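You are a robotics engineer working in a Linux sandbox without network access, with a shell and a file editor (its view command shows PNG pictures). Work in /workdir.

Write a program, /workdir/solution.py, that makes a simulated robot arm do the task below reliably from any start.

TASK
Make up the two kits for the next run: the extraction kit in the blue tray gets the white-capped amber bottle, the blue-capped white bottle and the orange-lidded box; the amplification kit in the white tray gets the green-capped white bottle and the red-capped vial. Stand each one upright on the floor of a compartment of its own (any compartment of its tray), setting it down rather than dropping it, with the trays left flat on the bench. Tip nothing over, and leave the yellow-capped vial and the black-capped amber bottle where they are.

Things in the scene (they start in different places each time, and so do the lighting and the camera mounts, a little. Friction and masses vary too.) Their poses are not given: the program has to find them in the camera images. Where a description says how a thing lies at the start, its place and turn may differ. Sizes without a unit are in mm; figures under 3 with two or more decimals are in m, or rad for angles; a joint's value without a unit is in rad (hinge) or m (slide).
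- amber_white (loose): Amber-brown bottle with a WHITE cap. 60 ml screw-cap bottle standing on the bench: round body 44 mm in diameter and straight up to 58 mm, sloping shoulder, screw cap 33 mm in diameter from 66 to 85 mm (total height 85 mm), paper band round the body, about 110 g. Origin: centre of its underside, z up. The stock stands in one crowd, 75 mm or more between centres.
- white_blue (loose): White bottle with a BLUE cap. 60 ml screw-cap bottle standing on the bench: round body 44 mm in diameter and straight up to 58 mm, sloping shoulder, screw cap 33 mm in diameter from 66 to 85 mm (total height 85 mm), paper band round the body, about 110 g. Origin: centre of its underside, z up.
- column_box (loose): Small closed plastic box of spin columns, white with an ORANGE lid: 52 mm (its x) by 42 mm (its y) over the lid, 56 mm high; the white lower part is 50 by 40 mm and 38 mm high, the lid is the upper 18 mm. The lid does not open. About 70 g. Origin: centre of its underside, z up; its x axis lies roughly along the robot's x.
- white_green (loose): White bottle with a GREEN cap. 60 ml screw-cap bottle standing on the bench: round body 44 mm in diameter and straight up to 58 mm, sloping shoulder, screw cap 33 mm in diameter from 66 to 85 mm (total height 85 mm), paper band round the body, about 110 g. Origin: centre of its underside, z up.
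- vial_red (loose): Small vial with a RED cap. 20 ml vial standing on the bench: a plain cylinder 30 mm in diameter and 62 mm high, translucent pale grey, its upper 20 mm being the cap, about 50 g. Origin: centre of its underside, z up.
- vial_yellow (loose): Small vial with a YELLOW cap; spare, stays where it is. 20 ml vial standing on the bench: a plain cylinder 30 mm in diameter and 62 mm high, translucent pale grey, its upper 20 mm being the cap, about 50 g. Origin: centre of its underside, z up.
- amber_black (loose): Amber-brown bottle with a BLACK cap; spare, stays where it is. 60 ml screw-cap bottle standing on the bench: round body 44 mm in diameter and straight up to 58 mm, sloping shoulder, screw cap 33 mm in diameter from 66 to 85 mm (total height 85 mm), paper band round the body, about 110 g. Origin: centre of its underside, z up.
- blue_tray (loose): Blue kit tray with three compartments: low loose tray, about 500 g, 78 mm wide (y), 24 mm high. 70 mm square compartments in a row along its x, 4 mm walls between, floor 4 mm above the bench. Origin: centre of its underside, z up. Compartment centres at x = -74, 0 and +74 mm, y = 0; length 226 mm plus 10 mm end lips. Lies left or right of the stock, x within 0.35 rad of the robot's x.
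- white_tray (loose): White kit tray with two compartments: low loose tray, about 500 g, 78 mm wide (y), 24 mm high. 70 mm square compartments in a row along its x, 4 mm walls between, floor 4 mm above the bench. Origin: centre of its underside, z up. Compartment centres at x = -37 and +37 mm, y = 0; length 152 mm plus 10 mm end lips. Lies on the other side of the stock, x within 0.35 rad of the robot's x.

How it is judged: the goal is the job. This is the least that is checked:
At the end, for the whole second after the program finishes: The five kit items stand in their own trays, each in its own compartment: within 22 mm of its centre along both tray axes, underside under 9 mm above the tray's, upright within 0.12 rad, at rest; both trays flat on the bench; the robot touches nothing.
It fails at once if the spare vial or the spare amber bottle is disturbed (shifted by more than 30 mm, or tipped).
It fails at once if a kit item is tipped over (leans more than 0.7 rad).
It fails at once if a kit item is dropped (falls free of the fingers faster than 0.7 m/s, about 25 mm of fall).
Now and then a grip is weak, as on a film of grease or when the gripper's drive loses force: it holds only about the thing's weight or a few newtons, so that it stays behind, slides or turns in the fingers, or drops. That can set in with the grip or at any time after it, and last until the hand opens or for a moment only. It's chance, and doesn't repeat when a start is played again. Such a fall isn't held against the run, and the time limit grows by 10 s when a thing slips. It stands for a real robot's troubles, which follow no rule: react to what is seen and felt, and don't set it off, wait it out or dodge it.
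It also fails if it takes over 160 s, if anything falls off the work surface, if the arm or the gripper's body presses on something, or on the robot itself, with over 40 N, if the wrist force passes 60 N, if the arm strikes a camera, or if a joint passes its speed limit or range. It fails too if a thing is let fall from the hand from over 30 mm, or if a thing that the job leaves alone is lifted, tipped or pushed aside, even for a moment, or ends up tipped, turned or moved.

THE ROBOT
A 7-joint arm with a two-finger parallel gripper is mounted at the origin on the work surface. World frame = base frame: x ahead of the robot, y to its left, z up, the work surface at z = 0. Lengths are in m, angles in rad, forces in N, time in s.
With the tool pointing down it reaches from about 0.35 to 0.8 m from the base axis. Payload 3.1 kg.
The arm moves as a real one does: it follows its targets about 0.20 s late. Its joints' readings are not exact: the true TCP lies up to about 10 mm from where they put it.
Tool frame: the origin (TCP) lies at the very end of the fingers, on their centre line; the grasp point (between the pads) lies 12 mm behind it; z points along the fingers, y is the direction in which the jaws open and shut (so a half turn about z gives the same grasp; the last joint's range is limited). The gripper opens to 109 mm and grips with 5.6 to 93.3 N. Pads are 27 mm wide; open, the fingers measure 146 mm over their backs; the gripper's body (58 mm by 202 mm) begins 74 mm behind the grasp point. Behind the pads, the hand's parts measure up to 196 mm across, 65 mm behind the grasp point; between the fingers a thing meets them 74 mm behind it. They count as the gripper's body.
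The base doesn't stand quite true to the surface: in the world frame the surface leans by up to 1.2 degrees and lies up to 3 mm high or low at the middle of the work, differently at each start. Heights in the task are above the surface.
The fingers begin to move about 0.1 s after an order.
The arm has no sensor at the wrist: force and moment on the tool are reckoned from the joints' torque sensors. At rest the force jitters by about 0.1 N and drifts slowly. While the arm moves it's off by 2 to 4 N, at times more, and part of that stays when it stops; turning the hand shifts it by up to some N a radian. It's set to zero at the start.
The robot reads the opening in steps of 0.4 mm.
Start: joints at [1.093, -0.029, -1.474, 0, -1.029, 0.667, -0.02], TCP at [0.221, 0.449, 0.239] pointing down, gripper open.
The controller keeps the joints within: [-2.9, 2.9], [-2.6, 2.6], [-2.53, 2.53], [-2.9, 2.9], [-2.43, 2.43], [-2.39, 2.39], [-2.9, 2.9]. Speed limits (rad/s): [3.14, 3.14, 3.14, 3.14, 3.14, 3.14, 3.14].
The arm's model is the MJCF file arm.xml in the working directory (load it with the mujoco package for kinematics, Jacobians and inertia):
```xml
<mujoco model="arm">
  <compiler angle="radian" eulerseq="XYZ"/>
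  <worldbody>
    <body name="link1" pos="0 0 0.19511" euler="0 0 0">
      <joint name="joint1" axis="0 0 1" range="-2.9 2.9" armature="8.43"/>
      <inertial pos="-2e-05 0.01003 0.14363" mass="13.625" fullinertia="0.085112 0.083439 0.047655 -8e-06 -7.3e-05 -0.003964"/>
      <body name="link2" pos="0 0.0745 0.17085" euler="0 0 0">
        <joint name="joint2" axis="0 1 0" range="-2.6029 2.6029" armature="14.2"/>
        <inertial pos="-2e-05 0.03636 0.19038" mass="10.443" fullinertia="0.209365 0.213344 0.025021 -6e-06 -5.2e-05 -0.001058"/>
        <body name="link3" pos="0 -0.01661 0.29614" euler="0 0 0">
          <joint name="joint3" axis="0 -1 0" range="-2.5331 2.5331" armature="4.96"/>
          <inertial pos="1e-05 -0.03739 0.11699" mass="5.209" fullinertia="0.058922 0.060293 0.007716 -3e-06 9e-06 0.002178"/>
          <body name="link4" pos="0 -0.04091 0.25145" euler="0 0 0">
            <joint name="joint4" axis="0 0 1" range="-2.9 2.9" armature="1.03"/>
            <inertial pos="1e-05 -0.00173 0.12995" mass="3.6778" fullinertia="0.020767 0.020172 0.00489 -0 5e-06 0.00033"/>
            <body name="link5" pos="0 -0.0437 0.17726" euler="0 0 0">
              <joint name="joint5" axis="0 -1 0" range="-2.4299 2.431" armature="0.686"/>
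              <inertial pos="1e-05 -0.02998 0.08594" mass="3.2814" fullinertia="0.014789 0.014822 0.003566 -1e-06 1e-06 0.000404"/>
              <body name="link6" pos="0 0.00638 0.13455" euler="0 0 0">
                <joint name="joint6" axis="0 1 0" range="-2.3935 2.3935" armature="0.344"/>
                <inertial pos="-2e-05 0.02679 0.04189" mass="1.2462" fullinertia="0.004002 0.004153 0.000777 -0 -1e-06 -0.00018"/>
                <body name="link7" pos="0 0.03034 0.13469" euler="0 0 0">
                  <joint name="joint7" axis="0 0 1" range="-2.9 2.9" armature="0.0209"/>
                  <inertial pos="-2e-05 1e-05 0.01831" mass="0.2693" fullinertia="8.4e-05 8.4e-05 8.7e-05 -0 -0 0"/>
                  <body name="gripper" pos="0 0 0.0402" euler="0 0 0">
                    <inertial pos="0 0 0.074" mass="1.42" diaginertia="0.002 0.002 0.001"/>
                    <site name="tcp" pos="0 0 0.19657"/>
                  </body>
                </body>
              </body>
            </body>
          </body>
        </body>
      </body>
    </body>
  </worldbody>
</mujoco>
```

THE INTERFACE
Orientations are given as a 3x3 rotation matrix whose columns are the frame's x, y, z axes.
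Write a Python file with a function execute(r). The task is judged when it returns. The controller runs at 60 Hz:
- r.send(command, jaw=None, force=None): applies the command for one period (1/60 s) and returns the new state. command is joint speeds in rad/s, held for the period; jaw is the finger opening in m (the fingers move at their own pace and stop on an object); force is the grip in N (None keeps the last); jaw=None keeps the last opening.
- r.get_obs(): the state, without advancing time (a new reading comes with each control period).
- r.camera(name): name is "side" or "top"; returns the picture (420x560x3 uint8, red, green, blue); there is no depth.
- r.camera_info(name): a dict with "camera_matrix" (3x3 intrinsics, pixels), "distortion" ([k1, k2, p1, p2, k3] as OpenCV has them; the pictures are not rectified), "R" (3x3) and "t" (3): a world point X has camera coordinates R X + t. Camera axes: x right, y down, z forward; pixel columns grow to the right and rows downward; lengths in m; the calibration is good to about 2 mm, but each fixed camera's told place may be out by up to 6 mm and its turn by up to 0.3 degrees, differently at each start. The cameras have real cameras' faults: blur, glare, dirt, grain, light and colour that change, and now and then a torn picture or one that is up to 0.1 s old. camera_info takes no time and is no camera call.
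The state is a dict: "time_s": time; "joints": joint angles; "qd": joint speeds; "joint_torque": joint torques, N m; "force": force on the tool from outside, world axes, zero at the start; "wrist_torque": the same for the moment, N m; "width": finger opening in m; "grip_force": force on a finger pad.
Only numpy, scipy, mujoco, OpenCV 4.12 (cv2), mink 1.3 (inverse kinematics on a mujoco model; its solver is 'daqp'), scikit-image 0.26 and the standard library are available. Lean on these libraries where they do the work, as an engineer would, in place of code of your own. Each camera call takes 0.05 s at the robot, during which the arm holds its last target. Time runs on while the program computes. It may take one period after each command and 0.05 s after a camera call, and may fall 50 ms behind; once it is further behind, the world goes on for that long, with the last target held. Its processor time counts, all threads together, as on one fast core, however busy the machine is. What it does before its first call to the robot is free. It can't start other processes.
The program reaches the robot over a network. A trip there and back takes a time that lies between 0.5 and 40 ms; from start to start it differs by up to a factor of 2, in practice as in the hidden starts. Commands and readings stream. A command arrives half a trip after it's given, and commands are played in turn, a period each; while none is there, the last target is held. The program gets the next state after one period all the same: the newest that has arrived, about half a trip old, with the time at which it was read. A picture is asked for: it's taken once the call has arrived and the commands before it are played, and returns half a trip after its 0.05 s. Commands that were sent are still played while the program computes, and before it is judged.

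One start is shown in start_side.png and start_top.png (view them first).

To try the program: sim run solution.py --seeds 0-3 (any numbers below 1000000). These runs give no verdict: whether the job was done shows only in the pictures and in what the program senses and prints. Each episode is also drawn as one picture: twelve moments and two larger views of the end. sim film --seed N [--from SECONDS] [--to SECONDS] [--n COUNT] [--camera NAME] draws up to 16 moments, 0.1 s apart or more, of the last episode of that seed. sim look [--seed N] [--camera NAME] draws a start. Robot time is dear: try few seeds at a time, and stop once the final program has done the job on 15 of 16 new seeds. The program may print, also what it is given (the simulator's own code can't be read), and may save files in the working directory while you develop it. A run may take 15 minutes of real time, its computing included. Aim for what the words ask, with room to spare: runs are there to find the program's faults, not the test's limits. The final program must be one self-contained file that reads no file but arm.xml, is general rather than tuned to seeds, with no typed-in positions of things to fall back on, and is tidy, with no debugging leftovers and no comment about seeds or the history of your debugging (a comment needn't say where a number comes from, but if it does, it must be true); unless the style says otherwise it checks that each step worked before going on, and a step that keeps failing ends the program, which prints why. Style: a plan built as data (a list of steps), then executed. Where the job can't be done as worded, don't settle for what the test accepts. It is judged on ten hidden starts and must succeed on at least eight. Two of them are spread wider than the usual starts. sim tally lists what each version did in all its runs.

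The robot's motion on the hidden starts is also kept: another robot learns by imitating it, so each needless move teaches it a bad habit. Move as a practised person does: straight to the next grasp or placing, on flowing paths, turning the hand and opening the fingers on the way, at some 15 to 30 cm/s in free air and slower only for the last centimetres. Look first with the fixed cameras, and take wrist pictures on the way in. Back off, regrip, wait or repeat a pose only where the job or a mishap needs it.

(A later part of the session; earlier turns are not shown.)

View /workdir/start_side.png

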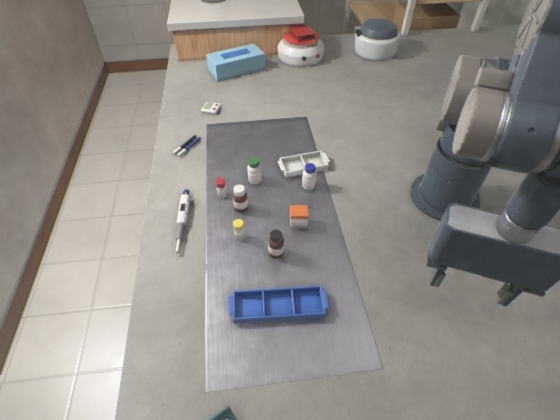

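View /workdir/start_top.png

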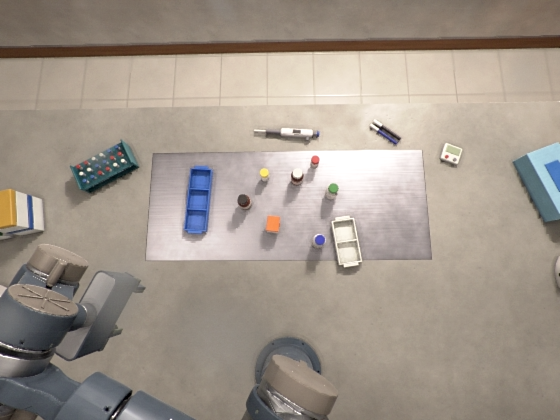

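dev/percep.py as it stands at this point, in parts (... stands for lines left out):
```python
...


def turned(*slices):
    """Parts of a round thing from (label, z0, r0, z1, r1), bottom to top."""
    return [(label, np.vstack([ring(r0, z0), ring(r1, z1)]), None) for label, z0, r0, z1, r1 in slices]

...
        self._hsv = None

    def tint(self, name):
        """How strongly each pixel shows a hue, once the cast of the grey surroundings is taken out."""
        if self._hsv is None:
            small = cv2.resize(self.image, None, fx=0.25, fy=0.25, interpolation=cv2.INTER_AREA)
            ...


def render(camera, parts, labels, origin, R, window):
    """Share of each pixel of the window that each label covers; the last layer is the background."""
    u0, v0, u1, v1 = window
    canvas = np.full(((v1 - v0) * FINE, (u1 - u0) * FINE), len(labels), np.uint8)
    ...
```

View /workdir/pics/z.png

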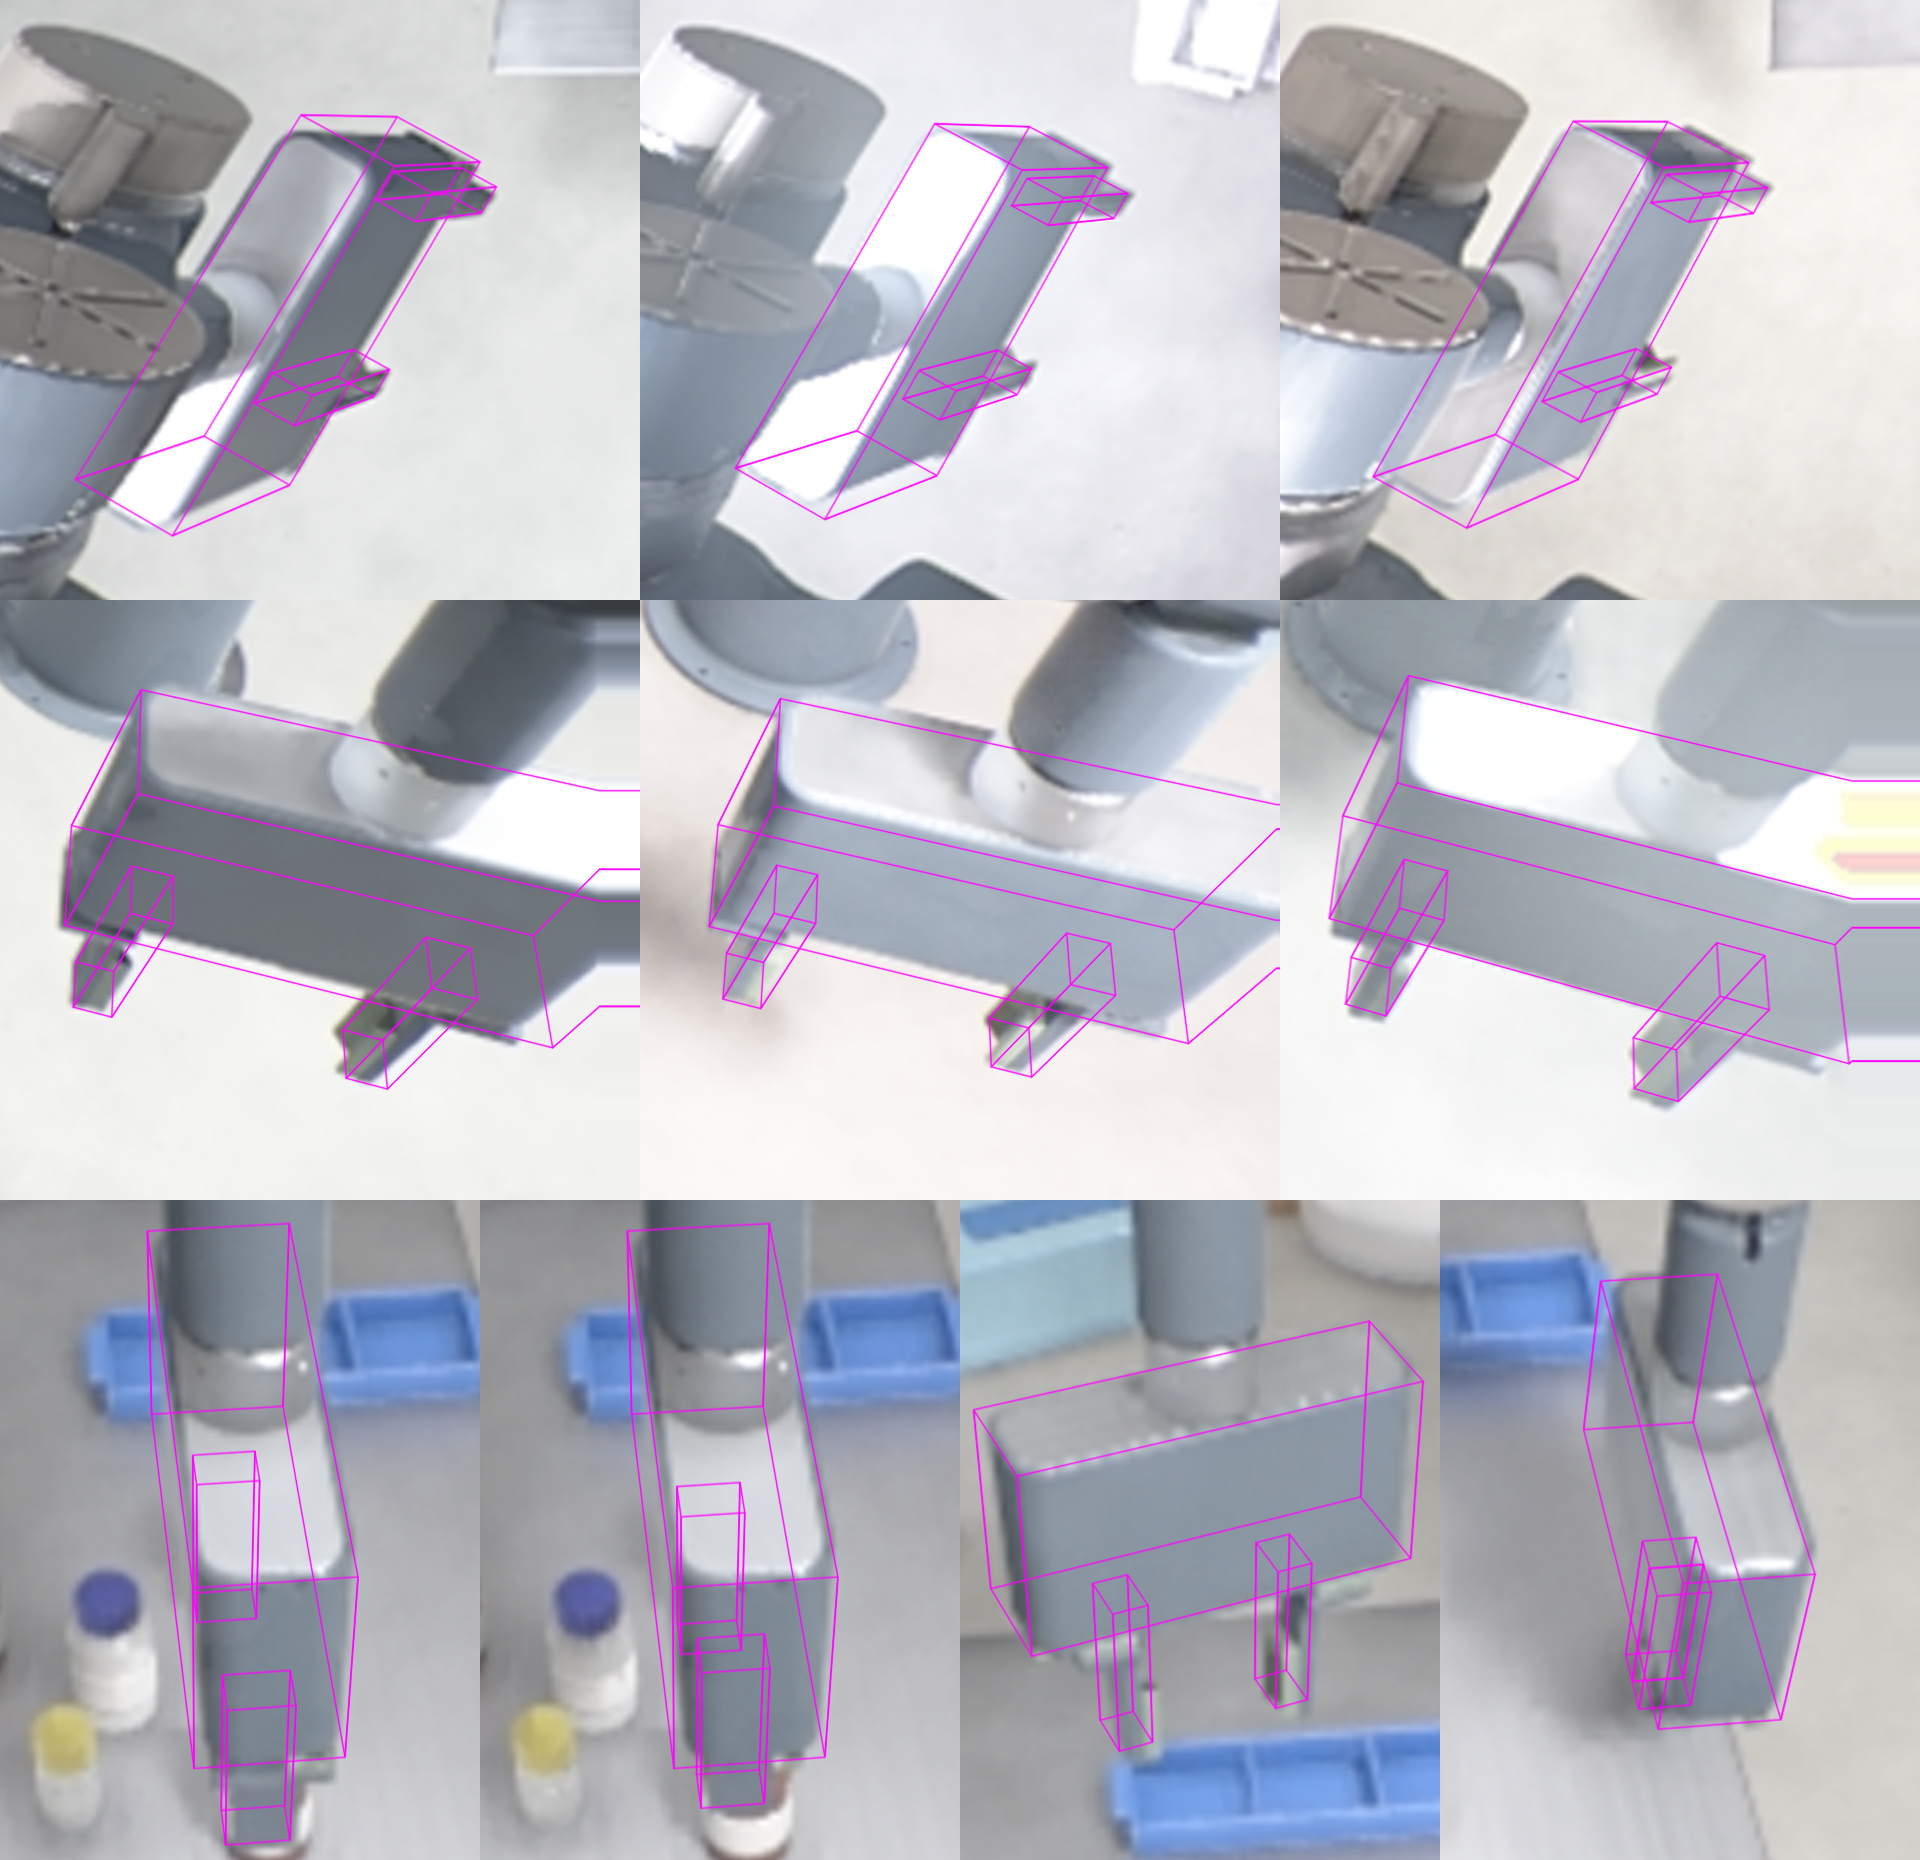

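```bash
cd /workdir; cat > dev/p1.py <<'E'
"""Makes up the two kits: finds the stock and the trays with the fixed cameras, plans the order of
the transfers as a list of steps, and executes it, checking each step by touch and by sight."""
import itertools
from dataclasses import dataclass, field

import cv2
import mink
import mujoco
import numpy as np
from scipy.ndimage import gaussian_filter1d, map_coordinates
from scipy.optimize import least_squares
from scipy.spatial.transform import Rotation

cv2.setNumThreads(1)

KITS = {"blue_tray": ("amber_white", "white_blue", "column_box"),
        "white_tray": ("white_green", "vial_red")}
SPARES = ("vial_yellow", "amber_black")
TRAY_OF = {item: tray for tray, items in KITS.items() for item in items}
CAMERAS = ("top", "side")
UP = np.array([0.0, 0.0, 1.0])


class Failure(Exception):
    """The job cannot go on."""


def rot_z(yaw):
    c, s = np.cos(yaw), np.sin(yaw)
    return np.array([[c, -s, 0.0], [s, c, 0.0], [0.0, 0.0, 1.0]])


def wrap(angle, period=np.pi):
    return (angle + period / 2) % period - period / 2


def local(pose, xy):
    """Points in the frame of a pose (x, y, yaw)."""
    return (xy - pose[:2]) @ rot_z(pose[2])[:2, :2]


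# ---------------------------------------------------------------- shapes of the things

FLOOR, RIM = 0.004, 0.024      # heights of a tray's floor and walls


def ring(radius, z, n=20):
    a = np.arange(n) * 2 * np.pi / n
    return np.c_[radius * np.cos(a), radius * np.sin(a), np.full(n, z)]


def rect(x0, x1, y0, y1, z):
    return np.array([[x0, y0, z], [x1, y0, z], [x1, y1, z], [x0, y1, z]], float)


def turned(*slices):
    """Parts of a round thing from (label, z0, r0, z1, r1), bottom to top."""
    return [(label, np.vstack([ring(r0, z0), ring(r1, z1)]), None) for label, z0, r0, z1, r1 in slices]


def walls(label, x0, x1, y0, y1, z0, z1, facing=1):
    """The four upright faces of a box, numbered so that each has its own shade; facing=-1 for a hollow."""
    low, high = rect(x0, x1, y0, y1, z0), rect(x0, x1, y0, y1, z1)
    normals = facing * np.array([[0, -1, 0], [1, 0, 0], [0, 1, 0], [-1, 0, 0]], float)
    return [(f"{label} {i}", np.vstack([low[[i, i - 3]], high[[i, i - 3]]]), normals[i]) for i in range(4)]


@dataclass(eq=False)
class Shape:
    parts: list          # (label, corners of a convex part, outward normal or None), in drawing order
    height: float
    half: tuple          # half the footprint along x and y
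    round: bool = False
    cap: float = 0.0     # radius of the coloured top
    cells: tuple = ()    # x of a tray's compartments

    def __post_init__(self):
        self.labels = list(dict.fromkeys(label for label, _, _ in self.parts))
        self.corners = np.vstack([points for _, points, _ in self.parts])
        self.radius = self.half[0] if self.round else float(np.hypot(*self.half))

    def distance(self, pose, xy):
        """From points to the footprint."""
        if self.round:
            return np.linalg.norm(xy - pose[:2], axis=-1) - self.radius
        out = np.abs(local(pose, xy)) - self.half
        return np.linalg.norm(out.clip(0), axis=-1) + out.max(-1).clip(None, 0)


def tray_shape(*cells):
    end = cells[-1] + 0.039
    parts = [("floor", rect(c - 0.035, c + 0.035, -0.035, 0.035, FLOOR), None) for c in cells]
    for c in cells:
        parts += walls("inner", c - 0.035, c + 0.035, -0.035, 0.035, FLOOR, RIM, -1)
    parts += walls("outer", -end, end, -0.039, 0.039, 0.0, RIM)
    for s in (-1, 1):
        parts.append(("rim", rect(-end, end, s * 0.035, s * 0.039, RIM), None))
        parts.append(("rim", rect(s * end, s * (end + 0.010), -0.025, 0.025, RIM), None))
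    for x in np.r_[cells, cells[-1] + 0.074] - 0.037:
        parts.append(("rim", rect(x - 0.002, x + 0.002, -0.039, 0.039, RIM), None))
    return Shape(parts, RIM, (end + 0.010, 0.039), cells=cells)


BOTTLE = Shape(turned(("body", 0, 0.022, 0.012, 0.022), ("band", 0.012, 0.022, 0.042, 0.022),
                      ("body", 0.042, 0.022, 0.058, 0.022), ("body shoulder", 0.058, 0.022, 0.066, 0.015),
                      ("cap", 0.066, 0.0165, 0.085, 0.0165), ("cap top", 0.085, 0.0165, 0.085, 0.0165)),
               0.085, (0.022, 0.022), round=True, cap=0.0165)
VIAL = Shape(turned(("body", 0, 0.015, 0.042, 0.015), ("cap", 0.042, 0.015, 0.062, 0.015),
                    ("cap top", 0.062, 0.015, 0.062, 0.015)),
             0.062, (0.015, 0.015), round=True, cap=0.015)
BOX = Shape(walls("body", -0.025, 0.025, -0.020, 0.020, 0, 0.038)
            + walls("cap", -0.026, 0.026, -0.021, 0.021, 0.038, 0.056)
            + [("cap top", rect(-0.026, 0.026, -0.021, 0.021, 0.056), None)],
            0.056, (0.026, 0.021), cap=0.025)
SHAPES = {"amber_white": BOTTLE, "amber_black": BOTTLE, "white_blue": BOTTLE, "white_green": BOTTLE,
          "column_box": BOX, "vial_red": VIAL, "vial_yellow": VIAL,
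          "blue_tray": tray_shape(-0.074, 0.0, 0.074), "white_tray": tray_shape(-0.037, 0.037)}

WHITE, GREY, AMBER = (210, 210, 210), (150, 150, 150), (85, 45, 35)
PAINT = {"amber_white": dict(body=AMBER, band=WHITE, cap=WHITE),
         "amber_black": dict(body=AMBER, band=WHITE, cap=(50, 50, 50)),
         "white_blue": dict(body=WHITE, band=WHITE, cap=(55, 55, 175)),
         "white_green": dict(body=WHITE, band=WHITE, cap=(55, 135, 60)),
         "column_box": dict(body=WHITE, cap=(230, 125, 70)),
         "vial_red": dict(body=WHITE, cap=(205, 55, 55)),
         "vial_yellow": dict(body=WHITE, cap=(225, 195, 70)),
         "blue_tray": dict(rim=(65, 115, 210), floor=(55, 105, 200), inner=(35, 70, 150), outer=(40, 80, 165)),
         "white_tray": dict(rim=(225, 225, 225), floor=WHITE, inner=(160, 160, 160), outer=(175, 175, 175))}
# Hue and its tolerance, in degrees.
HUES = {"white_blue": (238, 16), "white_green": (125, 35), "column_box": (23, 13), "vial_red": (358, 12),
        "vial_yellow": (52, 15), "blue_tray": (218, 20), "amber": (8, 30)}


def hand_outline(inset, z):
    """The rounded cross-section of the gripper's body, in the tool frame."""
    corner = ring(HAND_R - inset, z, 24)
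    return corner + np.sign(corner.round(6)) * [HAND_X - HAND_R, HAND_Y - HAND_R, 0]


HAND_X,HAND_Y,HAND_R,HAND_Z0,HAND_Z1,HAND_B=0.029,0.101,0.012,-0.086,-0.185,0.003

# ---------------------------------------------------------------- pictures

GRID = 0.003                   # step of the search over the bench
WORK = np.array([0.55, 0.0])   # middle of the arm's reach
FINE = 4                       # subsamples per pixel, each way, in rendering
OPPONENT = np.array([[0.33, 0.33, 0.33], [1.0, -1.0, 0.0], [0.5, 0.5, -1.0]], np.float32)


@dataclass
class Bench:
    """The work surface, a slightly leaning plane."""
    height: float = 0.0
    slope: np.ndarray = field(default_factory=lambda: np.zeros(2))

    def level(self, xy):
        return self.height + (xy - WORK) @ self.slope

    def frame(self, yaw):
        a, b = self.slope
        return np.array([[1, 0, -a], [0, 1, -b], [a, b, 1]]) @ rot_z(yaw)

    def at(self, pose, z=0.0):
        """The point z above the bench at a pose's place."""
        return np.r_[pose[:2] - z * self.slope, self.level(pose[:2]) + z]


class Patch:
    """A grid of places on the bench, turned by yaw about its middle."""

    def __init__(self, middle, half, yaw=0.0):
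        steps = [np.arange(-int(h / GRID), int(h / GRID) + 1) * GRID for h in half]
        self.axes = rot_z(yaw)[:2, :2]
        self.xy = middle + np.stack(np.meshgrid(*steps), -1) @ self.axes.T

    def best(self, score):
        i = np.unravel_index(np.argmax(score), score.shape)
        return self.xy[i], float(score[i])


class Camera:
    def __init__(self, info):
        self.K, self.R, self.t = (np.array(info[k], float) for k in ("camera_matrix", "R", "t"))
        self.told = (self.R, self.t)
        self.maps = cv2.initUndistortRectifyMap(self.K, np.array(info["distortion"]), None, self.K,
                                                (560, 420), cv2.CV_32FC1)

    def correct(self, error):
        """Applies a small turn and shift to the told calibration."""
        turn = cv2.Rodrigues(error[:3])[0]
        self.R, self.t = turn @ self.told[0], turn @ self.told[1] + error[3:]

    @property
    def centre(self):
        return -self.R.T @ self.t

    def project(self, points):
        p = (points @ self.R.T + self.t) @ self.K.T
        return p[..., :2] / p[..., 2:]

    def window(self, points, margin):
        uv = self.project(points)
        return (*np.floor(uv.min(0) - margin).astype(int), *np.ceil(uv.max(0) + margin + 1).astype(int))

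    def render(self, shape, origin, R, window):
        """Share of each pixel of the window that each label covers; the last layer is the background."""
        u0, v0, u1, v1 = window
        canvas = np.full(((v1 - v0) * FINE, (u1 - u0) * FINE), len(shape.labels), np.uint8)
        eye = R.T @ (self.centre - origin)
        uv = (self.project(shape.corners @ R.T + origin) - [u0 - 0.5, v0 - 0.5]) * FINE - 0.5
        uv, first = (uv * 16).round().astype(np.int32), 0
        for label, points, normal in shape.parts:
            if normal is None or normal @ (eye - points[0]) > 0:
                outline = cv2.convexHull(uv[first:first + len(points)])
                cv2.fillConvexPoly(canvas, outline, shape.labels.index(label), cv2.LINE_8, 4)
            first += len(points)
        layers = [cv2.resize(cv2.compare(canvas, k, cv2.CMP_EQ), (u1 - u0, v1 - v0), interpolation=cv2.INTER_AREA)
                  for k in range(len(shape.labels) + 1)]
        return cv2.GaussianBlur(np.dstack(layers).astype(np.float32) / 255, (0, 0), 0.7)


def crop(image, window):
    u0, v0, u1, v1 = window
    return image[np.arange(v0, v1).clip(0, image.shape[0] - 1)[:, None], np.arange(u0, u1).clip(0, image.shape[1] - 1)]


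class View:
    """An undistorted picture, with the pixels that the arm covers marked."""

    def __init__(self, camera, frames, arm):
        self.camera, self.arm = camera, arm
        self.image = cv2.remap(np.mean(frames, 0, dtype=np.float32), *camera.maps, cv2.INTER_CUBIC)
        self.channels = cv2.transform(self.image, OPPONENT)
        self.grey = self.channels[..., 0].copy()
        self.clear = self.outside(arm.hulls)
        self._hsv = None

    def outside(self, hulls):
        """Mask of the pixels that none of the convex bodies cover."""
        mask = np.ones(self.grey.shape, np.uint8)
        mask[[0, 1, -2, -1]] = mask[:, [0, 1, -2, -1]] = 0
        for points in hulls:
            cv2.fillConvexPoly(mask, cv2.convexHull(self.camera.project(points).round().astype(np.int32)), 0)
        return mask

    def shows(self, points, mask=None):
        u, v = self.camera.project(points).T
        return map_coordinates(self.clear if mask is None else mask, [v, u], order=0) > 0

    def tint(self, name):
        """How strongly each pixel shows a hue, once the cast of the grey surroundings is taken out."""
        if self._hsv is None:
            small = cv2.resize(self.image, None, fx=0.25, fy=0.25, interpolation=cv2.INTER_AREA)
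            cast = small / (small.mean(2, keepdims=True) + 1) * 128
            cast = cv2.medianBlur(cast.clip(0, 255).astype(np.uint8), 21).astype(np.float32) / 128
            image = cv2.GaussianBlur(self.image, (0, 0), 0.8) / cv2.resize(cast + 0.01, self.grey.shape[::-1])
            self._hsv = cv2.split(cv2.cvtColor(image.clip(0), cv2.COLOR_RGB2HSV))
        hue, saturation, value = self._hsv
        centre, tolerance = HUES[name]
        off = np.abs(hue - centre)
        off = np.minimum(off, 360 - off) / tolerance
        return saturation * value / (value + 40) * np.exp(-0.5 * off * off) * self.clear

    def plan(self, image, patch, z, bench):
        """The image as it falls on a patch held z above the bench."""
        steps = np.vstack([patch.axes, bench.slope @ patch.axes]) * GRID
        corner = self.camera.R @ bench.at(patch.xy[0, 0], z) + self.camera.t
        H = self.camera.K @ np.c_[self.camera.R @ steps, corner]
        return cv2.warpPerspective(image, H, patch.xy.shape[1::-1], flags=cv2.INTER_LINEAR | cv2.WARP_INVERSE_MAP,
                                   borderMode=cv2.BORDER_REPLICATE)


# ---------------------------------------------------------------- finding things in pictures

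def ring_mean(image, r0, r1):
    n = int(r1 / GRID) + 1
    d = np.hypot(*np.mgrid[-n:n + 1, -n:n + 1]) * GRID
    kernel = ((d >= r0) & (d <= r1)).astype(np.float32)
    return cv2.filter2D(image, -1, kernel / kernel.sum())


def cap_score(views, name, patch, bench):
    """How much each place looks like an item standing there: best where the cameras agree."""
    shape, maps = SHAPES[name], []
    for view in views:
        if name in HUES:
            tint = view.plan(view.tint(name), patch, shape.height - 0.005, bench)
            score = ring_mean(tint, 0, shape.cap * 0.9) - ring_mean(tint, shape.cap + 0.006, shape.cap + 0.015)
        else:  # an amber bottle is a dark, brownish spot at shoulder height
            dark = -np.log(view.plan(view.grey, patch, 0.058, bench).clip(0) + 20)
            brown = view.plan(view.tint("amber"), patch, 0.058, bench)
            spot = ring_mean(cv2.dilate(dark, np.ones((3, 3))), 0.008, 0.020) - ring_mean(dark, 0.028, 0.038)
            score = spot.clip(0) * (0.03 + (ring_mean(brown, 0, 0.024) - ring_mean(brown, 0.030, 0.040)).clip(0))
        maps.append(cv2.GaussianBlur(cv2.dilate(score.clip(0), np.ones((3, 3))), (0, 0), 1.0))
    return np.sqrt(maps[0] * maps[1]) + 0.15 * (maps[0] + maps[1])


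def ladder_score(grey, cells):
    """How much each place looks like the middle of the ladder that a tray's bright rims make."""
    bars, span = [], int(0.058 / GRID) | 1
    lengthwise = [(c, s * 0.037) for c in cells for s in (-1, 1)]
    across = [(x - 0.037, 0) for x in (*cells, cells[-1] + 0.074)]
    for axis, offsets in enumerate((lengthwise, across)):
        line = cv2.blur(grey, (1, span) if axis else (span, 1))
        ridge = (line - np.minimum(np.roll(line, 2, axis), np.roll(line, -2, axis))).clip(0)
        ridge = cv2.blur(ridge / (ridge + 12), (3, 3))
        bars += [np.roll(ridge, (-round(y / GRID), -round(x / GRID)), (0, 1)) for x, y in offsets]
    return np.mean(bars, 0) + np.min(bars, 0)


def find_tray(views, name, y_range, bench):
    """Rough pose of a tray that lies within a range of y."""
    cells = SHAPES[name].cells
    size = np.array([int(len(cells) * 0.074 / GRID) | 1, int(0.070 / GRID) | 1])
    middle, half = np.array([WORK[0], np.mean(y_range)]), np.array([0.25, np.ptp(y_range) / 2])
    tints = [view.tint("blue_tray") for view in views]
    found = []
    for yaw in np.linspace(-0.6, 0.6, 13):
        patch = Patch(middle, np.abs(rot_z(yaw)[:2, :2]) @ half + [0.06, 0.03], yaw)
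        blue = sum(view.plan(tint, patch, RIM - 0.006, bench) for view, tint in zip(views, tints))
        if name == "blue_tray":
            score = cv2.blur(blue, size) - cv2.blur(blue, size + 14)
        else:
            score = sum(ladder_score(view.plan(view.grey, patch, RIM, bench), cells) for view in views)
            score -= 3 * cv2.blur(blue, size)
        off = np.abs(patch.xy - middle)
        xy, best = patch.best(np.where((off[..., 0] < half[0]) & (off[..., 1] < half[1]), score, -np.inf))
        found.append((best, *xy, yaw))
    return np.array(max(found)[1:])


def match(views, name, pose, bench, z=0.0, reach=0.015, turns=(0.0,)):
    """Best correlation with the painted model near a pose, averaged over the views, and where it is."""
    shape = SHAPES[name]
    paint = np.array([PAINT[name][label.split()[0]] for label in shape.labels] + [GREY], np.float32) @ OPPONENT.T
    shifts = np.mgrid[-reach:reach:21j, -reach:reach:21j].reshape(2, -1).T
    origin, mid = bench.at(pose, z), bench.at(pose, z + 0.7 * shape.height)
    found = []
    for yaw in pose[2] + np.array(turns):
        R, score = bench.frame(yaw), 0
        for view in views:
            camera = view.camera
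            window = camera.window(shape.corners @ R.T + origin, 1)
            flow = camera.project(mid + np.c_[shifts, shifts @ bench.slope]) - camera.project(mid)
            pad = int(np.abs(flow).max()) + 2
            response = cv2.matchTemplate(crop(view.channels, np.add(window, [-pad, -pad, pad, pad])),
                                         camera.render(shape, origin, R, window) @ paint, cv2.TM_CCOEFF_NORMED)
            score = score + map_coordinates(response, flow.T[::-1] + pad, order=1) / len(views)
        found.append((score.max(), *(pose[:2] + shifts[score.argmax()]), yaw))
    best = max(found)
    return best[0], np.array(best[1:])


def refine(view, shape, pose, bench, z, clear):
    """Gauss-Newton fit of a rendered model to one view, with the colours of its parts left free.
    Returns the pose and the share of the picture's variation that the model explains."""
    pose, camera = pose.copy(), view.camera
    window = camera.window(shape.corners @ bench.frame(pose[2]).T + bench.at(pose, z), 6)
    seen, clear = crop(view.channels, window), crop(clear, window)
    ramps = np.dstack(np.meshgrid(np.linspace(-1, 1, seen.shape[1]), np.linspace(-1, 1, seen.shape[0])))
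    mid = bench.at(pose, z + 0.8 * shape.height)
    flow = (camera.project(mid + 1e-3 * np.eye(3)[:2]) - camera.project(mid)) / 1e-3

    def draw(turn=0.0):
        return camera.render(shape, bench.at(pose, z), bench.frame(pose[2] + turn), window)

    for _ in range(5):
        layers = draw()
        mask = (cv2.dilate((layers[..., -1] < 0.5).astype(np.uint8), np.ones((7, 7))) & clear) > 0
        if mask.sum() < 60:
            return pose, 0.0
        A, b = np.dstack([layers, ramps * layers[..., -1:]])[mask], seen[mask]
        solve = np.linalg.solve(A.T @ A + 1e-3 * np.eye(A.shape[1]), A.T)
        colours = solve @ b
        rest = b - A @ colours
        dv, du = np.gradient(layers @ colours[:-2], axis=(0, 1))
        slopes = [-(du * f[0] + dv * f[1])[mask] for f in flow]
        if not shape.round:
            step = 0.001 / shape.radius
            slopes.append((draw(step) - draw(-step))[mask] @ colours[:-2] / (2 * step))
        size = (rest ** 2).sum(1)
        weight = 1 / np.sqrt(1 + size / (4 * size.mean() + 1e-6))[:, None]
        J = np.array([((s - A @ (solve @ s)) * weight).ravel() for s in slopes]).T
        move = np.linalg.lstsq(J, (rest * weight).ravel(), rcond=None)[0]
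        length = np.linalg.norm(move * [1, 1, shape.radius][:len(move)])
        pose[:len(move)] += move * min(1.3, 0.003 / max(length, 1e-9))
        if length < 0.0003:
            break
    return pose, 1 - size.mean() / (b.var(0).sum() + 1e-6)


def find_hand(view):
    """Pixel shift that lays the edges of the gripper's body on the picture's edges, and how well they lie."""
    arm, camera = view.arm, view.camera
    top = hand_outline(HAND_B, HAND_Z1)
    body = np.vstack([hand_outline(0, HAND_Z0), hand_outline(0, HAND_Z1 + HAND_B), top])
    points, normals = [], []
    for corners in (body, top):
        outline = cv2.convexHull(camera.project(corners @ arm.R.T + arm.tcp).astype(np.float32))[:, 0]
        for a, b in zip(outline, np.roll(outline, 1, 0)):
            length = np.linalg.norm(b - a)
            for s in np.arange(0.75, length, 1.5):
                points.append(a + (b - a) * s / length)
                normals.append(np.array([b[1] - a[1], a[0] - b[0]]) / length)
    points, normals = np.array(points), np.array(normals)
    keep = map_coordinates(view.outside(arm.hulls[1:]), points.T[::-1], order=0) > 0
    points, normals = points[keep], normals[keep].astype(np.float32)
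    if len(points) < 40:
        return np.zeros(2), 0.0
    image = cv2.GaussianBlur(view.channels, (0, 0), 0.6)
    gradients = [cv2.Scharr(image, -1, *order, scale=1 / 32) for order in ((1, 0), (0, 1))]
    shift = np.zeros(2)
    for reach in (6.0, 0.75):
        shifts = shift + np.mgrid[-reach:reach:13j, -reach:reach:13j].reshape(2, -1).T
        where = (points + shifts[:, None]).astype(np.float32)
        du, dv = (cv2.remap(g, where, None, cv2.INTER_LINEAR) for g in gradients)
        edge = np.linalg.norm(du * normals[:, :1] + dv * normals[:, 1:], axis=-1)
        score = (edge / (edge + 15)).mean(1)
        shift = shifts[score.argmax()]
    return shift, score.max()


# ---------------------------------------------------------------- the scene and its calibration

@dataclass
class Sighting:
    """Where one camera saw a point of a thing (pose, height) or of the hand (point, jacobian)."""
    camera: Camera
    pixel: np.ndarray
    sigma: float
    pose: np.ndarray = None
    height: float = 0.0
    point: np.ndarray = None
    jacobian: np.ndarray = None


class Scene:
    """Poses of all things, with the bench plane and the errors of the cameras and joints, fitted together."""

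    # Expected size of: bench height and slope, each camera's turn and shift, the joints' offsets.
    PRIOR = np.r_[0.002, 0.010, 0.010, np.tile([0.002] * 3 + [0.0025] * 3, 2), [0.004] * 7]

    def __init__(self, cameras):
        self.cameras, self.bench = cameras, Bench()
        self.errors = np.zeros(len(self.PRIOR))
        self.pose, self.base, self.sightings = {}, dict.fromkeys(SHAPES, 0.0), []

    @property
    def joint_offsets(self):
        return self.errors[-7:]

    def hull(self, name):
        pose = self.pose[name]
        return SHAPES[name].corners @ self.bench.frame(pose[2]).T + self.bench.at(pose, self.base[name])

    def cell(self, tray, index):
        pose = self.pose[tray]
        return np.r_[pose[:2] + rot_z(pose[2])[:2, 0] * SHAPES[tray].cells[index], pose[2]]

    def measure(self, views, name):
        """Refines a thing's pose in each view and keeps the sightings for the next adjustment."""
        shape, pose, z = SHAPES[name], self.pose[name].copy(), self.base[name]
        fits = []
        for view in views:
            def far(p, eye=view.camera.centre[:2]):
                return np.linalg.norm(p[:2] - eye)
            before = [self.hull(n) for n, p in self.pose.items()
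                      if n != name and n not in KITS and (name in KITS or far(p) < far(pose))]
            start = match([view], name, pose, self.bench, z, 0.006)[1]
            fit, quality = refine(view, shape, start, self.bench, z, view.clear & view.outside(before))
            if quality > 0.3:
                height = z + 0.8 * shape.height
                pixel = view.camera.project(self.bench.at(fit, height))
                self.sightings.append(Sighting(view.camera, pixel, 0.2 / quality ** 2, pose, height))
                fits.append((fit, quality ** 4))
        if not fits:
            raise Failure(f"{name} cannot be made out in any picture")
        pose[:] = np.average([f for f, _ in fits], 0, [w for _, w in fits])
        self.pose[name] = pose

    def measure_hand(self, view):
        shift, quality = find_hand(view)
        if quality > 0.25:
            arm = view.arm
            self.sightings.append(Sighting(view.camera, view.camera.project(arm.body) + shift, 0.5,
                                           point=arm.body - arm.jacobian @ arm.offsets, jacobian=arm.jacobian))

    def adjust(self):
        """Robust least squares over all sightings so far."""
        poses = list({id(s.pose): s.pose for s in self.sightings if s.pose is not None}.values())
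        slot, n = {id(p): i for i, p in enumerate(poses)}, len(self.errors)
        groups = []
        for camera in self.cameras:
            things = [s for s in self.sightings if s.camera is camera and s.pose is not None]
            hands = [s for s in self.sightings if s.camera is camera and s.pose is None]
            groups.append((camera, [slot[id(s.pose)] for s in things], np.array([s.height for s in things]),
                           np.reshape([s.point for s in hands], (-1, 3)),
                           np.reshape([s.jacobian for s in hands], (-1, 3, 7)),
                           np.reshape([s.pixel for s in things + hands], (-1, 2)),
                           np.reshape([s.sigma for s in things + hands], (-1, 1))))

        def residuals(v):
            self.errors, self.bench.height, self.bench.slope = v[:n], v[0], v[1:3]
            out = [v[:n] / self.PRIOR]
            for k, (camera, slots, heights, points, jacobians, pixels, sigmas) in enumerate(groups):
                camera.correct(v[3 + 6 * k:9 + 6 * k])
                xy = v[n:].reshape(-1, 2)[slots]
                things = np.column_stack([xy - heights[:, None] * v[1:3], self.bench.level(xy) + heights])
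                seen = camera.project(np.vstack([things, points + jacobians @ self.joint_offsets]))
                out.append(((seen - pixels) / sigmas).ravel())
            return np.concatenate(out)

        start = np.r_[self.errors, np.ravel([p[:2] for p in poses])]
        v = least_squares(residuals, start, loss="soft_l1", f_scale=2.0, x_scale=0.003, ftol=1e-3, max_nfev=12).x
        self.last = residuals(v)
        for pose, xy in zip(poses, v[n:].reshape(-1, 2)):
            pose[:2] = xy

    def candidates(self, views, name, patch, free, count):
        """The likeliest places for an item among the free ones."""
        score = cap_score(views, name, patch, self.bench) * free
        for _ in range(count):
            xy = patch.best(score)[0]
            score[np.linalg.norm(patch.xy - xy, axis=-1) < 0.045] = 0
            yield np.r_[xy, 0.0]

    def survey(self, views):
        """Finds everything at the start."""
        bench, scores = self.bench, {}
        blue = self.pose["blue_tray"] = find_tray(views, "blue_tray", (-0.5, 0.5), bench)
        beyond = sorted([blue[1] - 0.22 * np.sign(blue[1]), -0.5 * np.sign(blue[1])])
        white = self.pose["white_tray"] = find_tray(views, "white_tray", beyond, bench)
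        patch = Patch(np.array([WORK[0], (blue[1] + white[1]) / 2]), (0.3, abs(blue[1] - white[1]) / 2 + 0.06))

        def free():
            return np.all([SHAPES[n].distance(p, patch.xy) > (0.006 if n in KITS else 0.025)
                           for n, p in self.pose.items()], 0)

        # The coloured caps come first: they line the cameras up for the things that are harder to see.
        coloured = ("column_box", "white_green", "white_blue", "vial_yellow", "vial_red")
        for name in coloured:
            turns = (0.0,) if SHAPES[name].round else np.arange(-6, 6) * np.pi / 12
            rough = next(self.candidates(views, name, patch, free(), 1))
            scores[name], self.pose[name] = match(views, name, rough, bench, turns=turns)
        for name in coloured:
            self.measure(views, name)
        self.adjust()

        ambers = ("amber_white", "amber_black")
        spots = [[match(views, name, rough, bench) for name in ambers]
                 for rough in self.candidates(views, "amber_white", patch, free(), 5)]
        first, second = max(itertools.permutations(spots, 2), key=lambda s: s[0][0][0] + s[1][1][0])
        self.dbg=[[round(m[0],2) for m in s] for s in spots]
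        for name, found in zip(ambers, (first[0], second[1])):
            scores[name], self.pose[name] = found
        for name in KITS:
            scores[name], self.pose[name] = match(views, name, self.pose[name], bench, turns=np.linspace(-0.08, 0.08, 5))
        for name in (*ambers, *KITS):
            self.measure(views, name)
        for view in views:
            self.measure_hand(view)
        self.adjust()
        return scores


# ---------------------------------------------------------------- the arm

MODEL = mujoco.MjModel.from_xml_path("arm.xml")
BALL = np.array([p / np.linalg.norm(p) for p in itertools.product((-1, 0, 1), repeat=3) if any(p)])


class Posture:
    """The arm's geometry for one reading of the joints."""
    data = mujoco.MjData(MODEL)

    def __init__(self, joints, offsets, width):
        data = self.data
        data.qpos[:] = joints + offsets
        mujoco.mj_kinematics(MODEL, data)
        mujoco.mj_comPos(MODEL, data)
        self.offsets = offsets.copy()
        self.tcp, self.R = data.site("tcp").xpos.copy(), data.site("tcp").xmat.reshape(3, 3).copy()
        self.body = self.tcp - 0.135 * self.R[:, 2]
        self.jacobian = np.zeros((3, 7))
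        mujoco.mj_jac(MODEL, data, self.jacobian, None, self.body, MODEL.body("gripper").id)

        def block(x, y0, y1, z0, z1):
            return np.vstack([rect(-x, x, y0, y1, z0), rect(-x, x, y0, y1, z1)]) @ self.R.T + self.tcp

        # Convex bodies that cover the arm; the first is the gripper's body.
        self.hulls = [block(0.031, -0.103, 0.103, -0.084, -0.187),
                      np.vstack([ring(0.040, -0.183), ring(0.042, -0.330)]) @ self.R.T + self.tcp]
        for s in (-1, 1):
            self.hulls.append(block(0.018, s * width / 2, s * (width / 2 + 0.022), 0.002, -0.080))
        links = data.xpos[2:7]
        self.hulls += [np.vstack([a + 0.085 * BALL, b + 0.085 * BALL]) for a, b in zip(links, links[1:])]
        across = data.xmat[6].reshape(3, 3)[:, 1]
        self.hulls.append(np.vstack([links[-1] + s * across + 0.065 * BALL for s in (-0.07, 0.09)]))
E
cat > dev/tp.py <<'E'
import os; os.environ['OMP_NUM_THREADS']=os.environ['OPENBLAS_NUM_THREADS']='1'
import sys,pickle,time; sys.path.insert(0,'dev')
from p1 import *
np.set_printoptions(precision=2,suppress=True,linewidth=200)
tiles=[]
for s in range(24):
    d=pickle.load(open(f'data/s{s}.pkl','rb'))
    cams=[Camera(d['info'][c]) for c in CAMERAS]
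    t0=time.process_time()
    arm=Posture(d['obs2']['joints'],np.zeros(7),.109)
    views=[View(c,d[n][:3],arm) for c,n in zip(cams,CAMERAS)]
    S=Scene(cams);sc=S.survey(views);t1=time.process_time();b=S.bench
    print(s,f'{t1-t0:.2f}',np.array(list(sc.values())),np.ravel(S.dbg),[(a.round(1),round(float(q),2)) for a,q in map(find_hand,views)])
    miss={}
    for x in S.sightings:
        p=b.at(x.pose,x.height) if x.pose is not None else x.point+x.jacobian@S.joint_offsets
        miss.setdefault(id(x.camera),[]).append(np.linalg.norm(x.camera.project(p)-x.pixel))
    print('    ',*map(np.array,miss.values()),S.errors[:3]*1000,arm.jacobian@S.joint_offsets*1000)
    row=[]
    for k,(v,(x0,x1,y0,y1)) in enumerate(zip(views,((130,450,130,310),(170,410,100,380)))):
        K=3;im=cv2.resize(v.image.clip(0,255).astype(np.uint8)[...,::-1],None,fx=K,fy=K,interpolation=cv2.INTER_CUBIC)
        for n,p in S.pose.items():
            for l,pts,_ in SHAPES[n].parts:
                if l in('cap top','rim'):
                    uv=(v.camera.project(pts@b.frame(p[2]).T+b.at(p))+.5)*K-.5
                    cv2.polylines(im,[cv2.convexHull((uv*16).astype(np.int32))],True,(0,255,255) if n=='amber_black' else (255,0,255),1,cv2.LINE_AA,4)
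        im=im[y0*K:y1*K,x0*K:x1*K].copy(); cv2.putText(im,str(s),(5,30),0,1,(0,0,255),2);row.append(im)
    tiles.append(row)
for k in range(2):
  for j in range(2):
    t=[r[j] for r in tiles[12*k:12*k+12]];n=3+j
    im=np.vstack([np.hstack(t[i:i+n]) for i in range(0,12,n)])
    cv2.imwrite(f'pics/f{j}{k}.png',cv2.resize(im,None,fx=.66,fy=.66,interpolation=cv2.INTER_AREA))
E
python dev/tp.py
```

```text
0 1.36 [0.87 0.87 0.81 0.81 0.84 0.82 0.85 0.86 0.56] [0.19 0.85 0.82 0.16 0.21 0.26 0.07 0.3  0.29 0.1 ] [(array([-1.4, -0.5]), 0.69), (array([ 0.2, -1.8]), 0.44)]
     [0.09 0.3  0.08 0.1  0.14 0.32 0.16 0.27 0.31 0.25] [0.09 0.31 0.1  0.12 0.17 0.36 0.11 0.47 0.42 0.36] [-1.02  2.01 13.34] [1.46 0.04 4.84]
1 1.44 [0.87 0.8  0.85 0.76 0.83 0.78 0.82 0.86 0.81] [0.07 0.82 0.78 0.14 0.16 0.32 0.33 0.16 0.29 0.23] [(array([-2. , -0.1]), 0.65), (array([ 0.9, -1.1]), 0.51)]
     [0.22 0.08 0.18 0.16 0.03 0.15 0.14 0.24 0.47 0.25] [0.19 0.15 0.27 0.27 0.13 0.35 0.18 0.16 0.3  0.23] [ -0.6  -22.09  -8.79] [1.05 1.32 4.68]
2 1.41 [0.86 0.74 0.77 0.82 0.74 0.67 0.77 0.8  0.5 ] [0.14 0.77 0.67 0.11 0.22 0.32 0.21 0.23 0.27 0.19] [(array([-1.6, -1.1]), 0.72), (array([ 0. , -1.4]), 0.41)]
     [0.08 0.22 0.17 0.14 0.06 0.22 0.26 0.29 0.23 0.3 ] [0.11 0.11 0.06 0.1  0.04 0.21 0.36 0.42 0.15 0.27] [-1.44  9.17  5.2 ] [2.53 0.64 4.91]
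3 1.13 [0.8  0.72 0.63 0.77 0.77 0.61 0.68 0.85 0.55] [0.15 0.68 0.61 0.29 0.23 0.31 0.15 0.29 0.38 0.32] [(array([-1.4, -0.9]), 0.6), (array([ 1.1, -1. ]), 0.43)]
     [0.21 0.08 0.12 0.09 0.22 0.14 0.64 0.34 0.43 0.49] [0.2  0.06 0.15 0.17 0.13 0.25 0.3  0.54 0.32 0.36] [-1.26 15.81 -6.32] [1.12 0.97 4.21]
4 1.26 [0.84 0.74 0.78 0.78 0.81 0.76 0.77 0.86 0.78] [0.14 0.77 0.76 0.09 0.17 0.28 0.14 0.28 0.25 0.24] [(array([-1.2, -0.5]), 0.43), (array([ 0.2, -1.6]), 0.46)]
     [0.15 0.11 0.06 0.06 0.03 0.14 0.25 0.13 0.89 0.19] [0.16 0.14 0.07 0.08 0.03 0.18 0.59 0.11 0.31 0.28] [ -0.9  -19.39  -7.79] [1.49 0.09 4.24]
5 1.45 [0.87 0.83 0.8  0.8  0.89 0.73 0.78 0.85 0.37] [0.17 0.78 0.73 0.03 0.21 0.27 0.21 0.25 0.28 0.16] [(array([-1.1, -0.4]), 0.56), (array([ 1.1, -3.2]), 0.43)]
     [0.18 0.23 0.8  0.05 0.21 0.52 0.39 0.28 0.05 0.19] [0.18 0.3  0.59 0.07 0.19 0.27 0.17 0.43 0.03 0.26] [-0.93 12.56 12.58] [0.9  0.24 3.48]
6 1.34 [0.91 0.9  0.9  0.84 0.88 0.83 0.84 0.85 0.55] [-0.    0.84  0.83  0.13  0.27  0.24  0.23  0.23  0.14  0.17] [(array([-1.9,  0.2]), 0.51), (array([ 1.4, -0.6]), 0.56)]
     [0.19 0.13 0.17 0.09 0.14 0.24 0.23 0.17 0.65 0.24] [0.17 0.14 0.24 0.09 0.21 0.23 0.2  0.32 0.79 0.14] [ -0.53 -10.52  -4.  ] [0.19 1.55 3.64]
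7 1.30 [0.73 0.74 0.71 0.8  0.84 0.75 0.78 0.87 0.76] [0.11 0.78 0.75 0.22 0.21 0.36 0.24 0.29 0.23 0.33] [(array([-1.4, -0.6]), 0.52), (array([ 1. , -0.9]), 0.44)]
     [0.17 0.15 0.01 0.06 0.18 0.26 0.15 0.18 0.51 0.23] [0.12 0.11 0.03 0.09 0.18 0.38 0.22 0.13 0.37 0.23] [-1.01  8.72  9.98] [0.76 0.91 3.98]
8 1.24 [0.72 0.58 0.58 0.73 0.66 0.72 0.79 0.72 0.5 ] [ 0.13  0.79  0.72  0.28  0.14  0.31  0.2   0.23 -0.02  0.27] [(array([-0.8, -0.1]), 0.51), (array([ 0.8, -2.2]), 0.5)]
     [0.03 0.3  0.12 0.13 0.13 0.26 0.08 0.09 0.51 0.09] [0.05 0.19 0.22 0.18 0.16 0.21 0.12 0.12 0.18 0.4 ] [-0.95  4.2  -2.36] [ 0.48 -0.64  4.39]
9 1.33 [0.75 0.73 0.78 0.7  0.77 0.82 0.84 0.86 0.77] [0.15 0.84 0.82 0.14 0.22 0.28 0.03 0.12 0.09 0.26] [(array([-2.8, -1. ]), 0.53), (array([ 0.2, -1.2]), 0.41)]
     [0.35 0.12 0.09 0.58 0.13 0.39 0.13 0.38 0.25 0.42] [0.25 0.15 0.12 0.21 0.16 0.38 0.12 0.3  0.29 0.27] [ -1.94 -12.9   -7.45] [2.72 1.82 5.75]
10 1.35 [0.93 0.74 0.83 0.79 0.88 0.8  0.82 0.83 0.73] [0.14 0.82 0.8  0.12 0.21 0.23 0.11 0.31 0.02 0.33] [(array([-2. , -0.4]), 0.63), (array([ 1.6, -0.2]), 0.37)]
     [0.07 0.23 0.06 0.06 0.23 0.3  0.09 0.17 0.17 0.24] [0.09 0.46 0.1  0.09 0.28 0.25 0.08 0.21 0.25 0.09] [-1.03 -5.97  6.2 ] [0.43 2.31 3.98]
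11 1.85 [0.79 0.66 0.75 0.56 0.74 0.7  0.83 0.82 0.57] [0.14 0.83 0.7  0.19 0.18 0.3  0.2  0.22 0.06 0.32] [(array([-1.5,  0.2]), 0.57), (array([ 0.8, -2.5]), 0.39)]
     [0.14 0.15 0.06 0.44 0.21 0.37 0.19 0.18 0.55 0.36] [0.22 0.28 0.11 0.54 0.27 0.2  0.28 0.18 0.25 0.46] [ -1.84   7.62 -11.01] [ 0.68 -0.24  5.65]
12 1.56 [0.56 0.46 0.31 0.34 0.73 0.52 0.65 0.79 0.12] [0.08 0.65 0.52 0.3  0.16 0.38 0.11 0.29 0.15 0.45] [(array([-1.8, -0.1]), 0.5), (array([ 0.9, -1.2]), 0.38)]
     [0.28 0.49 0.22 0.24 0.17 0.5  0.62 0.11 0.49 0.21] [0.32 0.2  0.17 0.71 0.24 0.31 0.39 0.09 0.28 0.24] [-1.28  3.07 -8.56] [0.6  1.19 4.53]
13 1.99 [0.68 0.58 0.65 0.68 0.79 0.85 0.85 0.9  0.12] [0.11 0.85 0.85 0.24 0.27 0.27 0.28 0.14 0.11 0.28] [(array([-2.4,  0.1]), 0.65), (array([ 1. , -2.4]), 0.33)]
     [0.35 0.07 0.07 0.07 0.08 0.26 0.21 0.23 3.76 0.33] [0.22 0.03 0.06 0.05 0.07 0.38 0.11 0.33 0.11 0.43] [-0.6  -0.88  3.72] [1.27 0.59 6.98]
14 1.48 [0.7  0.56 0.65 0.5  0.62 0.69 0.75 0.64 0.63] [0.15 0.75 0.69 0.3  0.15 0.38 0.36 0.34 0.24 0.31] [(array([-1.4, -0.2]), 0.54), (array([ 0.1, -1.2]), 0.56)]
     [0.07 0.2  0.06 0.27 0.1  0.25 0.23 0.12 1.33 0.21] [0.13 0.35 0.08 0.32 0.14 0.76 0.45 0.17 0.37 0.23] [-0.32  5.44 -6.49] [1.08 0.51 3.61]
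15 1.45 [0.77 0.43 0.44 0.51 0.56 0.53 0.59 0.69 0.44] [0.1  0.59 0.53 0.43 0.23 0.32 0.22 0.33 0.26 0.4 ] [(array([-1.4,  0.1]), 0.41), (array([ 0.8, -1.8]), 0.33)]
     [0.16 0.1  0.23 0.23 0.25 0.3  0.16 0.25 0.39 0.28] [0.14 0.07 0.16 0.3  0.19 0.41 0.08 0.31 0.22 0.34] [-1.64  5.38  4.61] [0.58 0.25 4.59]
16 1.49 [0.51 0.29 0.41 0.39 0.51 0.57 0.67 0.73 0.24] [0.17 0.67 0.57 0.3  0.16 0.37 0.19 0.31 0.14 0.52] [(array([-0.1, -0.1]), 0.47), (array([-0.6, -2.1]), 0.43)]
     [0.4  0.39 0.13 0.22 0.17 0.38 0.14 0.42 0.24 0.24] [0.43 0.29 0.08 0.35 0.29 0.61 0.14 0.27 0.34 0.39] [-0.75 -2.2  -8.59] [ 0.85 -1.5   2.72]
17 1.15 [0.85 0.79 0.7  0.79 0.8  0.62 0.86 0.83 0.83] [0.05 0.86 0.62 0.05 0.19 0.27 0.13 0.32 0.24 0.19] [(array([-1.4,  0.6]), 0.71), (array([ 1.9, -0.8]), 0.42)]
     [0.15 0.15 0.2  0.04 0.09 0.22 0.04 0.37 0.34 0.17] [0.15 0.29 0.14 0.05 0.18 0.26 0.05 0.28 0.22 0.17] [0.26 5.48 6.5 ] [-0.82  0.97  3.06]
18 1.38 [0.83 0.72 0.86 0.83 0.82 0.83 0.73 0.79 0.51] [0.15 0.73 0.83 0.03 0.13 0.34 0.21 0.28 0.06 0.16] [(array([-1.9, -0.6]), 0.61), (array([ 0.9, -0.5]), 0.49)]
     [0.15 0.23 0.12 0.15 0.07 0.4  0.22 0.22 0.94 0.31] [0.13 0.53 0.14 0.3  0.08 0.35 0.67 0.31 0.66 0.15] [-0.65  7.95  2.84] [1.29 1.72 3.69]
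19 1.61 [0.55 0.38 0.42 0.43 0.5  0.55 0.55 0.6  0.46] [0.55 0.45 0.11 0.55 0.23 0.28 0.24 0.24 0.14 0.36] [(array([-1.4, -1.2]), 0.5), (array([-1. , -0.9]), 0.4)]
     [0.25 0.75 0.14 0.24 0.26 0.17 0.49 0.14 0.09 0.32] [0.93 0.45 0.1  0.23 0.22 0.25 0.7  0.15 0.06 0.25] [-1.1   0.6   1.34] [3.04 0.51 3.57]
20 1.27 [0.79 0.64 0.68 0.63 0.77 0.75 0.8  0.76 0.47] [ 0.16  0.8   0.75  0.14  0.04  0.37  0.15  0.33 -0.05  0.23] [(array([-1. , -0.5]), 0.55), (array([ 0.1, -1.4]), 0.53)]
     [0.14 0.3  0.21 0.   0.06 0.4  0.23 0.54 0.45 0.18] [0.23 0.23 0.21 0.01 0.08 0.41 0.25 0.38 0.23 0.25] [ -1.27  19.87 -13.82] [1.39 0.03 3.49]
21 1.13 [0.68 0.56 0.65 0.6  0.65 0.71 0.77 0.84 0.66] [0.21 0.77 0.71 0.17 0.27 0.28 0.34 0.31 0.18 0.29] [(array([-1.6, -0.2]), 0.54), (array([ 0.8, -1.1]), 0.4)]
     [0.31 0.07 0.13 0.06 0.07 0.29 0.1  0.34 0.32 0.22] [0.24 0.3  0.1  0.08 0.09 0.42 0.14 0.44 0.13 0.19] [ -0.2  -13.81  -7.26] [1.19 1.04 4.02]
22 1.21 [0.9  0.66 0.53 0.8  0.81 0.78 0.77 0.81 0.75] [0.17 0.77 0.78 0.23 0.34 0.27 0.18 0.18 0.42 0.25] [(array([-1. , -0.6]), 0.48), (array([ 2. , -2.6]), 0.37)]
     [0.33 0.16 0.16 0.16 0.09 0.23 0.09 0.28 0.37 0.26] [0.33 0.29 0.22 0.24 0.21 0.26 0.14 0.22 0.35 0.43] [-1.83 -8.81 -9.19] [-0.41 -0.05  6.36]
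23 1.88 [0.65 0.4  0.69 0.69 0.77 0.64 0.63 0.75 0.56] [0.64 0.25 0.25 0.63 0.23 0.37 0.39 0.35 0.08 0.35] [(array([-0.6, -0.1]), 0.56), (array([ 0.5, -1.5]), 0.46)]
     [0.1  0.2  0.19 0.19 0.12 0.1  1.63 1.18 0.44 0.06] [0.1  0.26 0.22 0.33 0.26 0.05 0.36 0.44 0.22 0.3 ] [ -0.73  10.97 -10.64] [ 0.24 -0.53  2.99]
```

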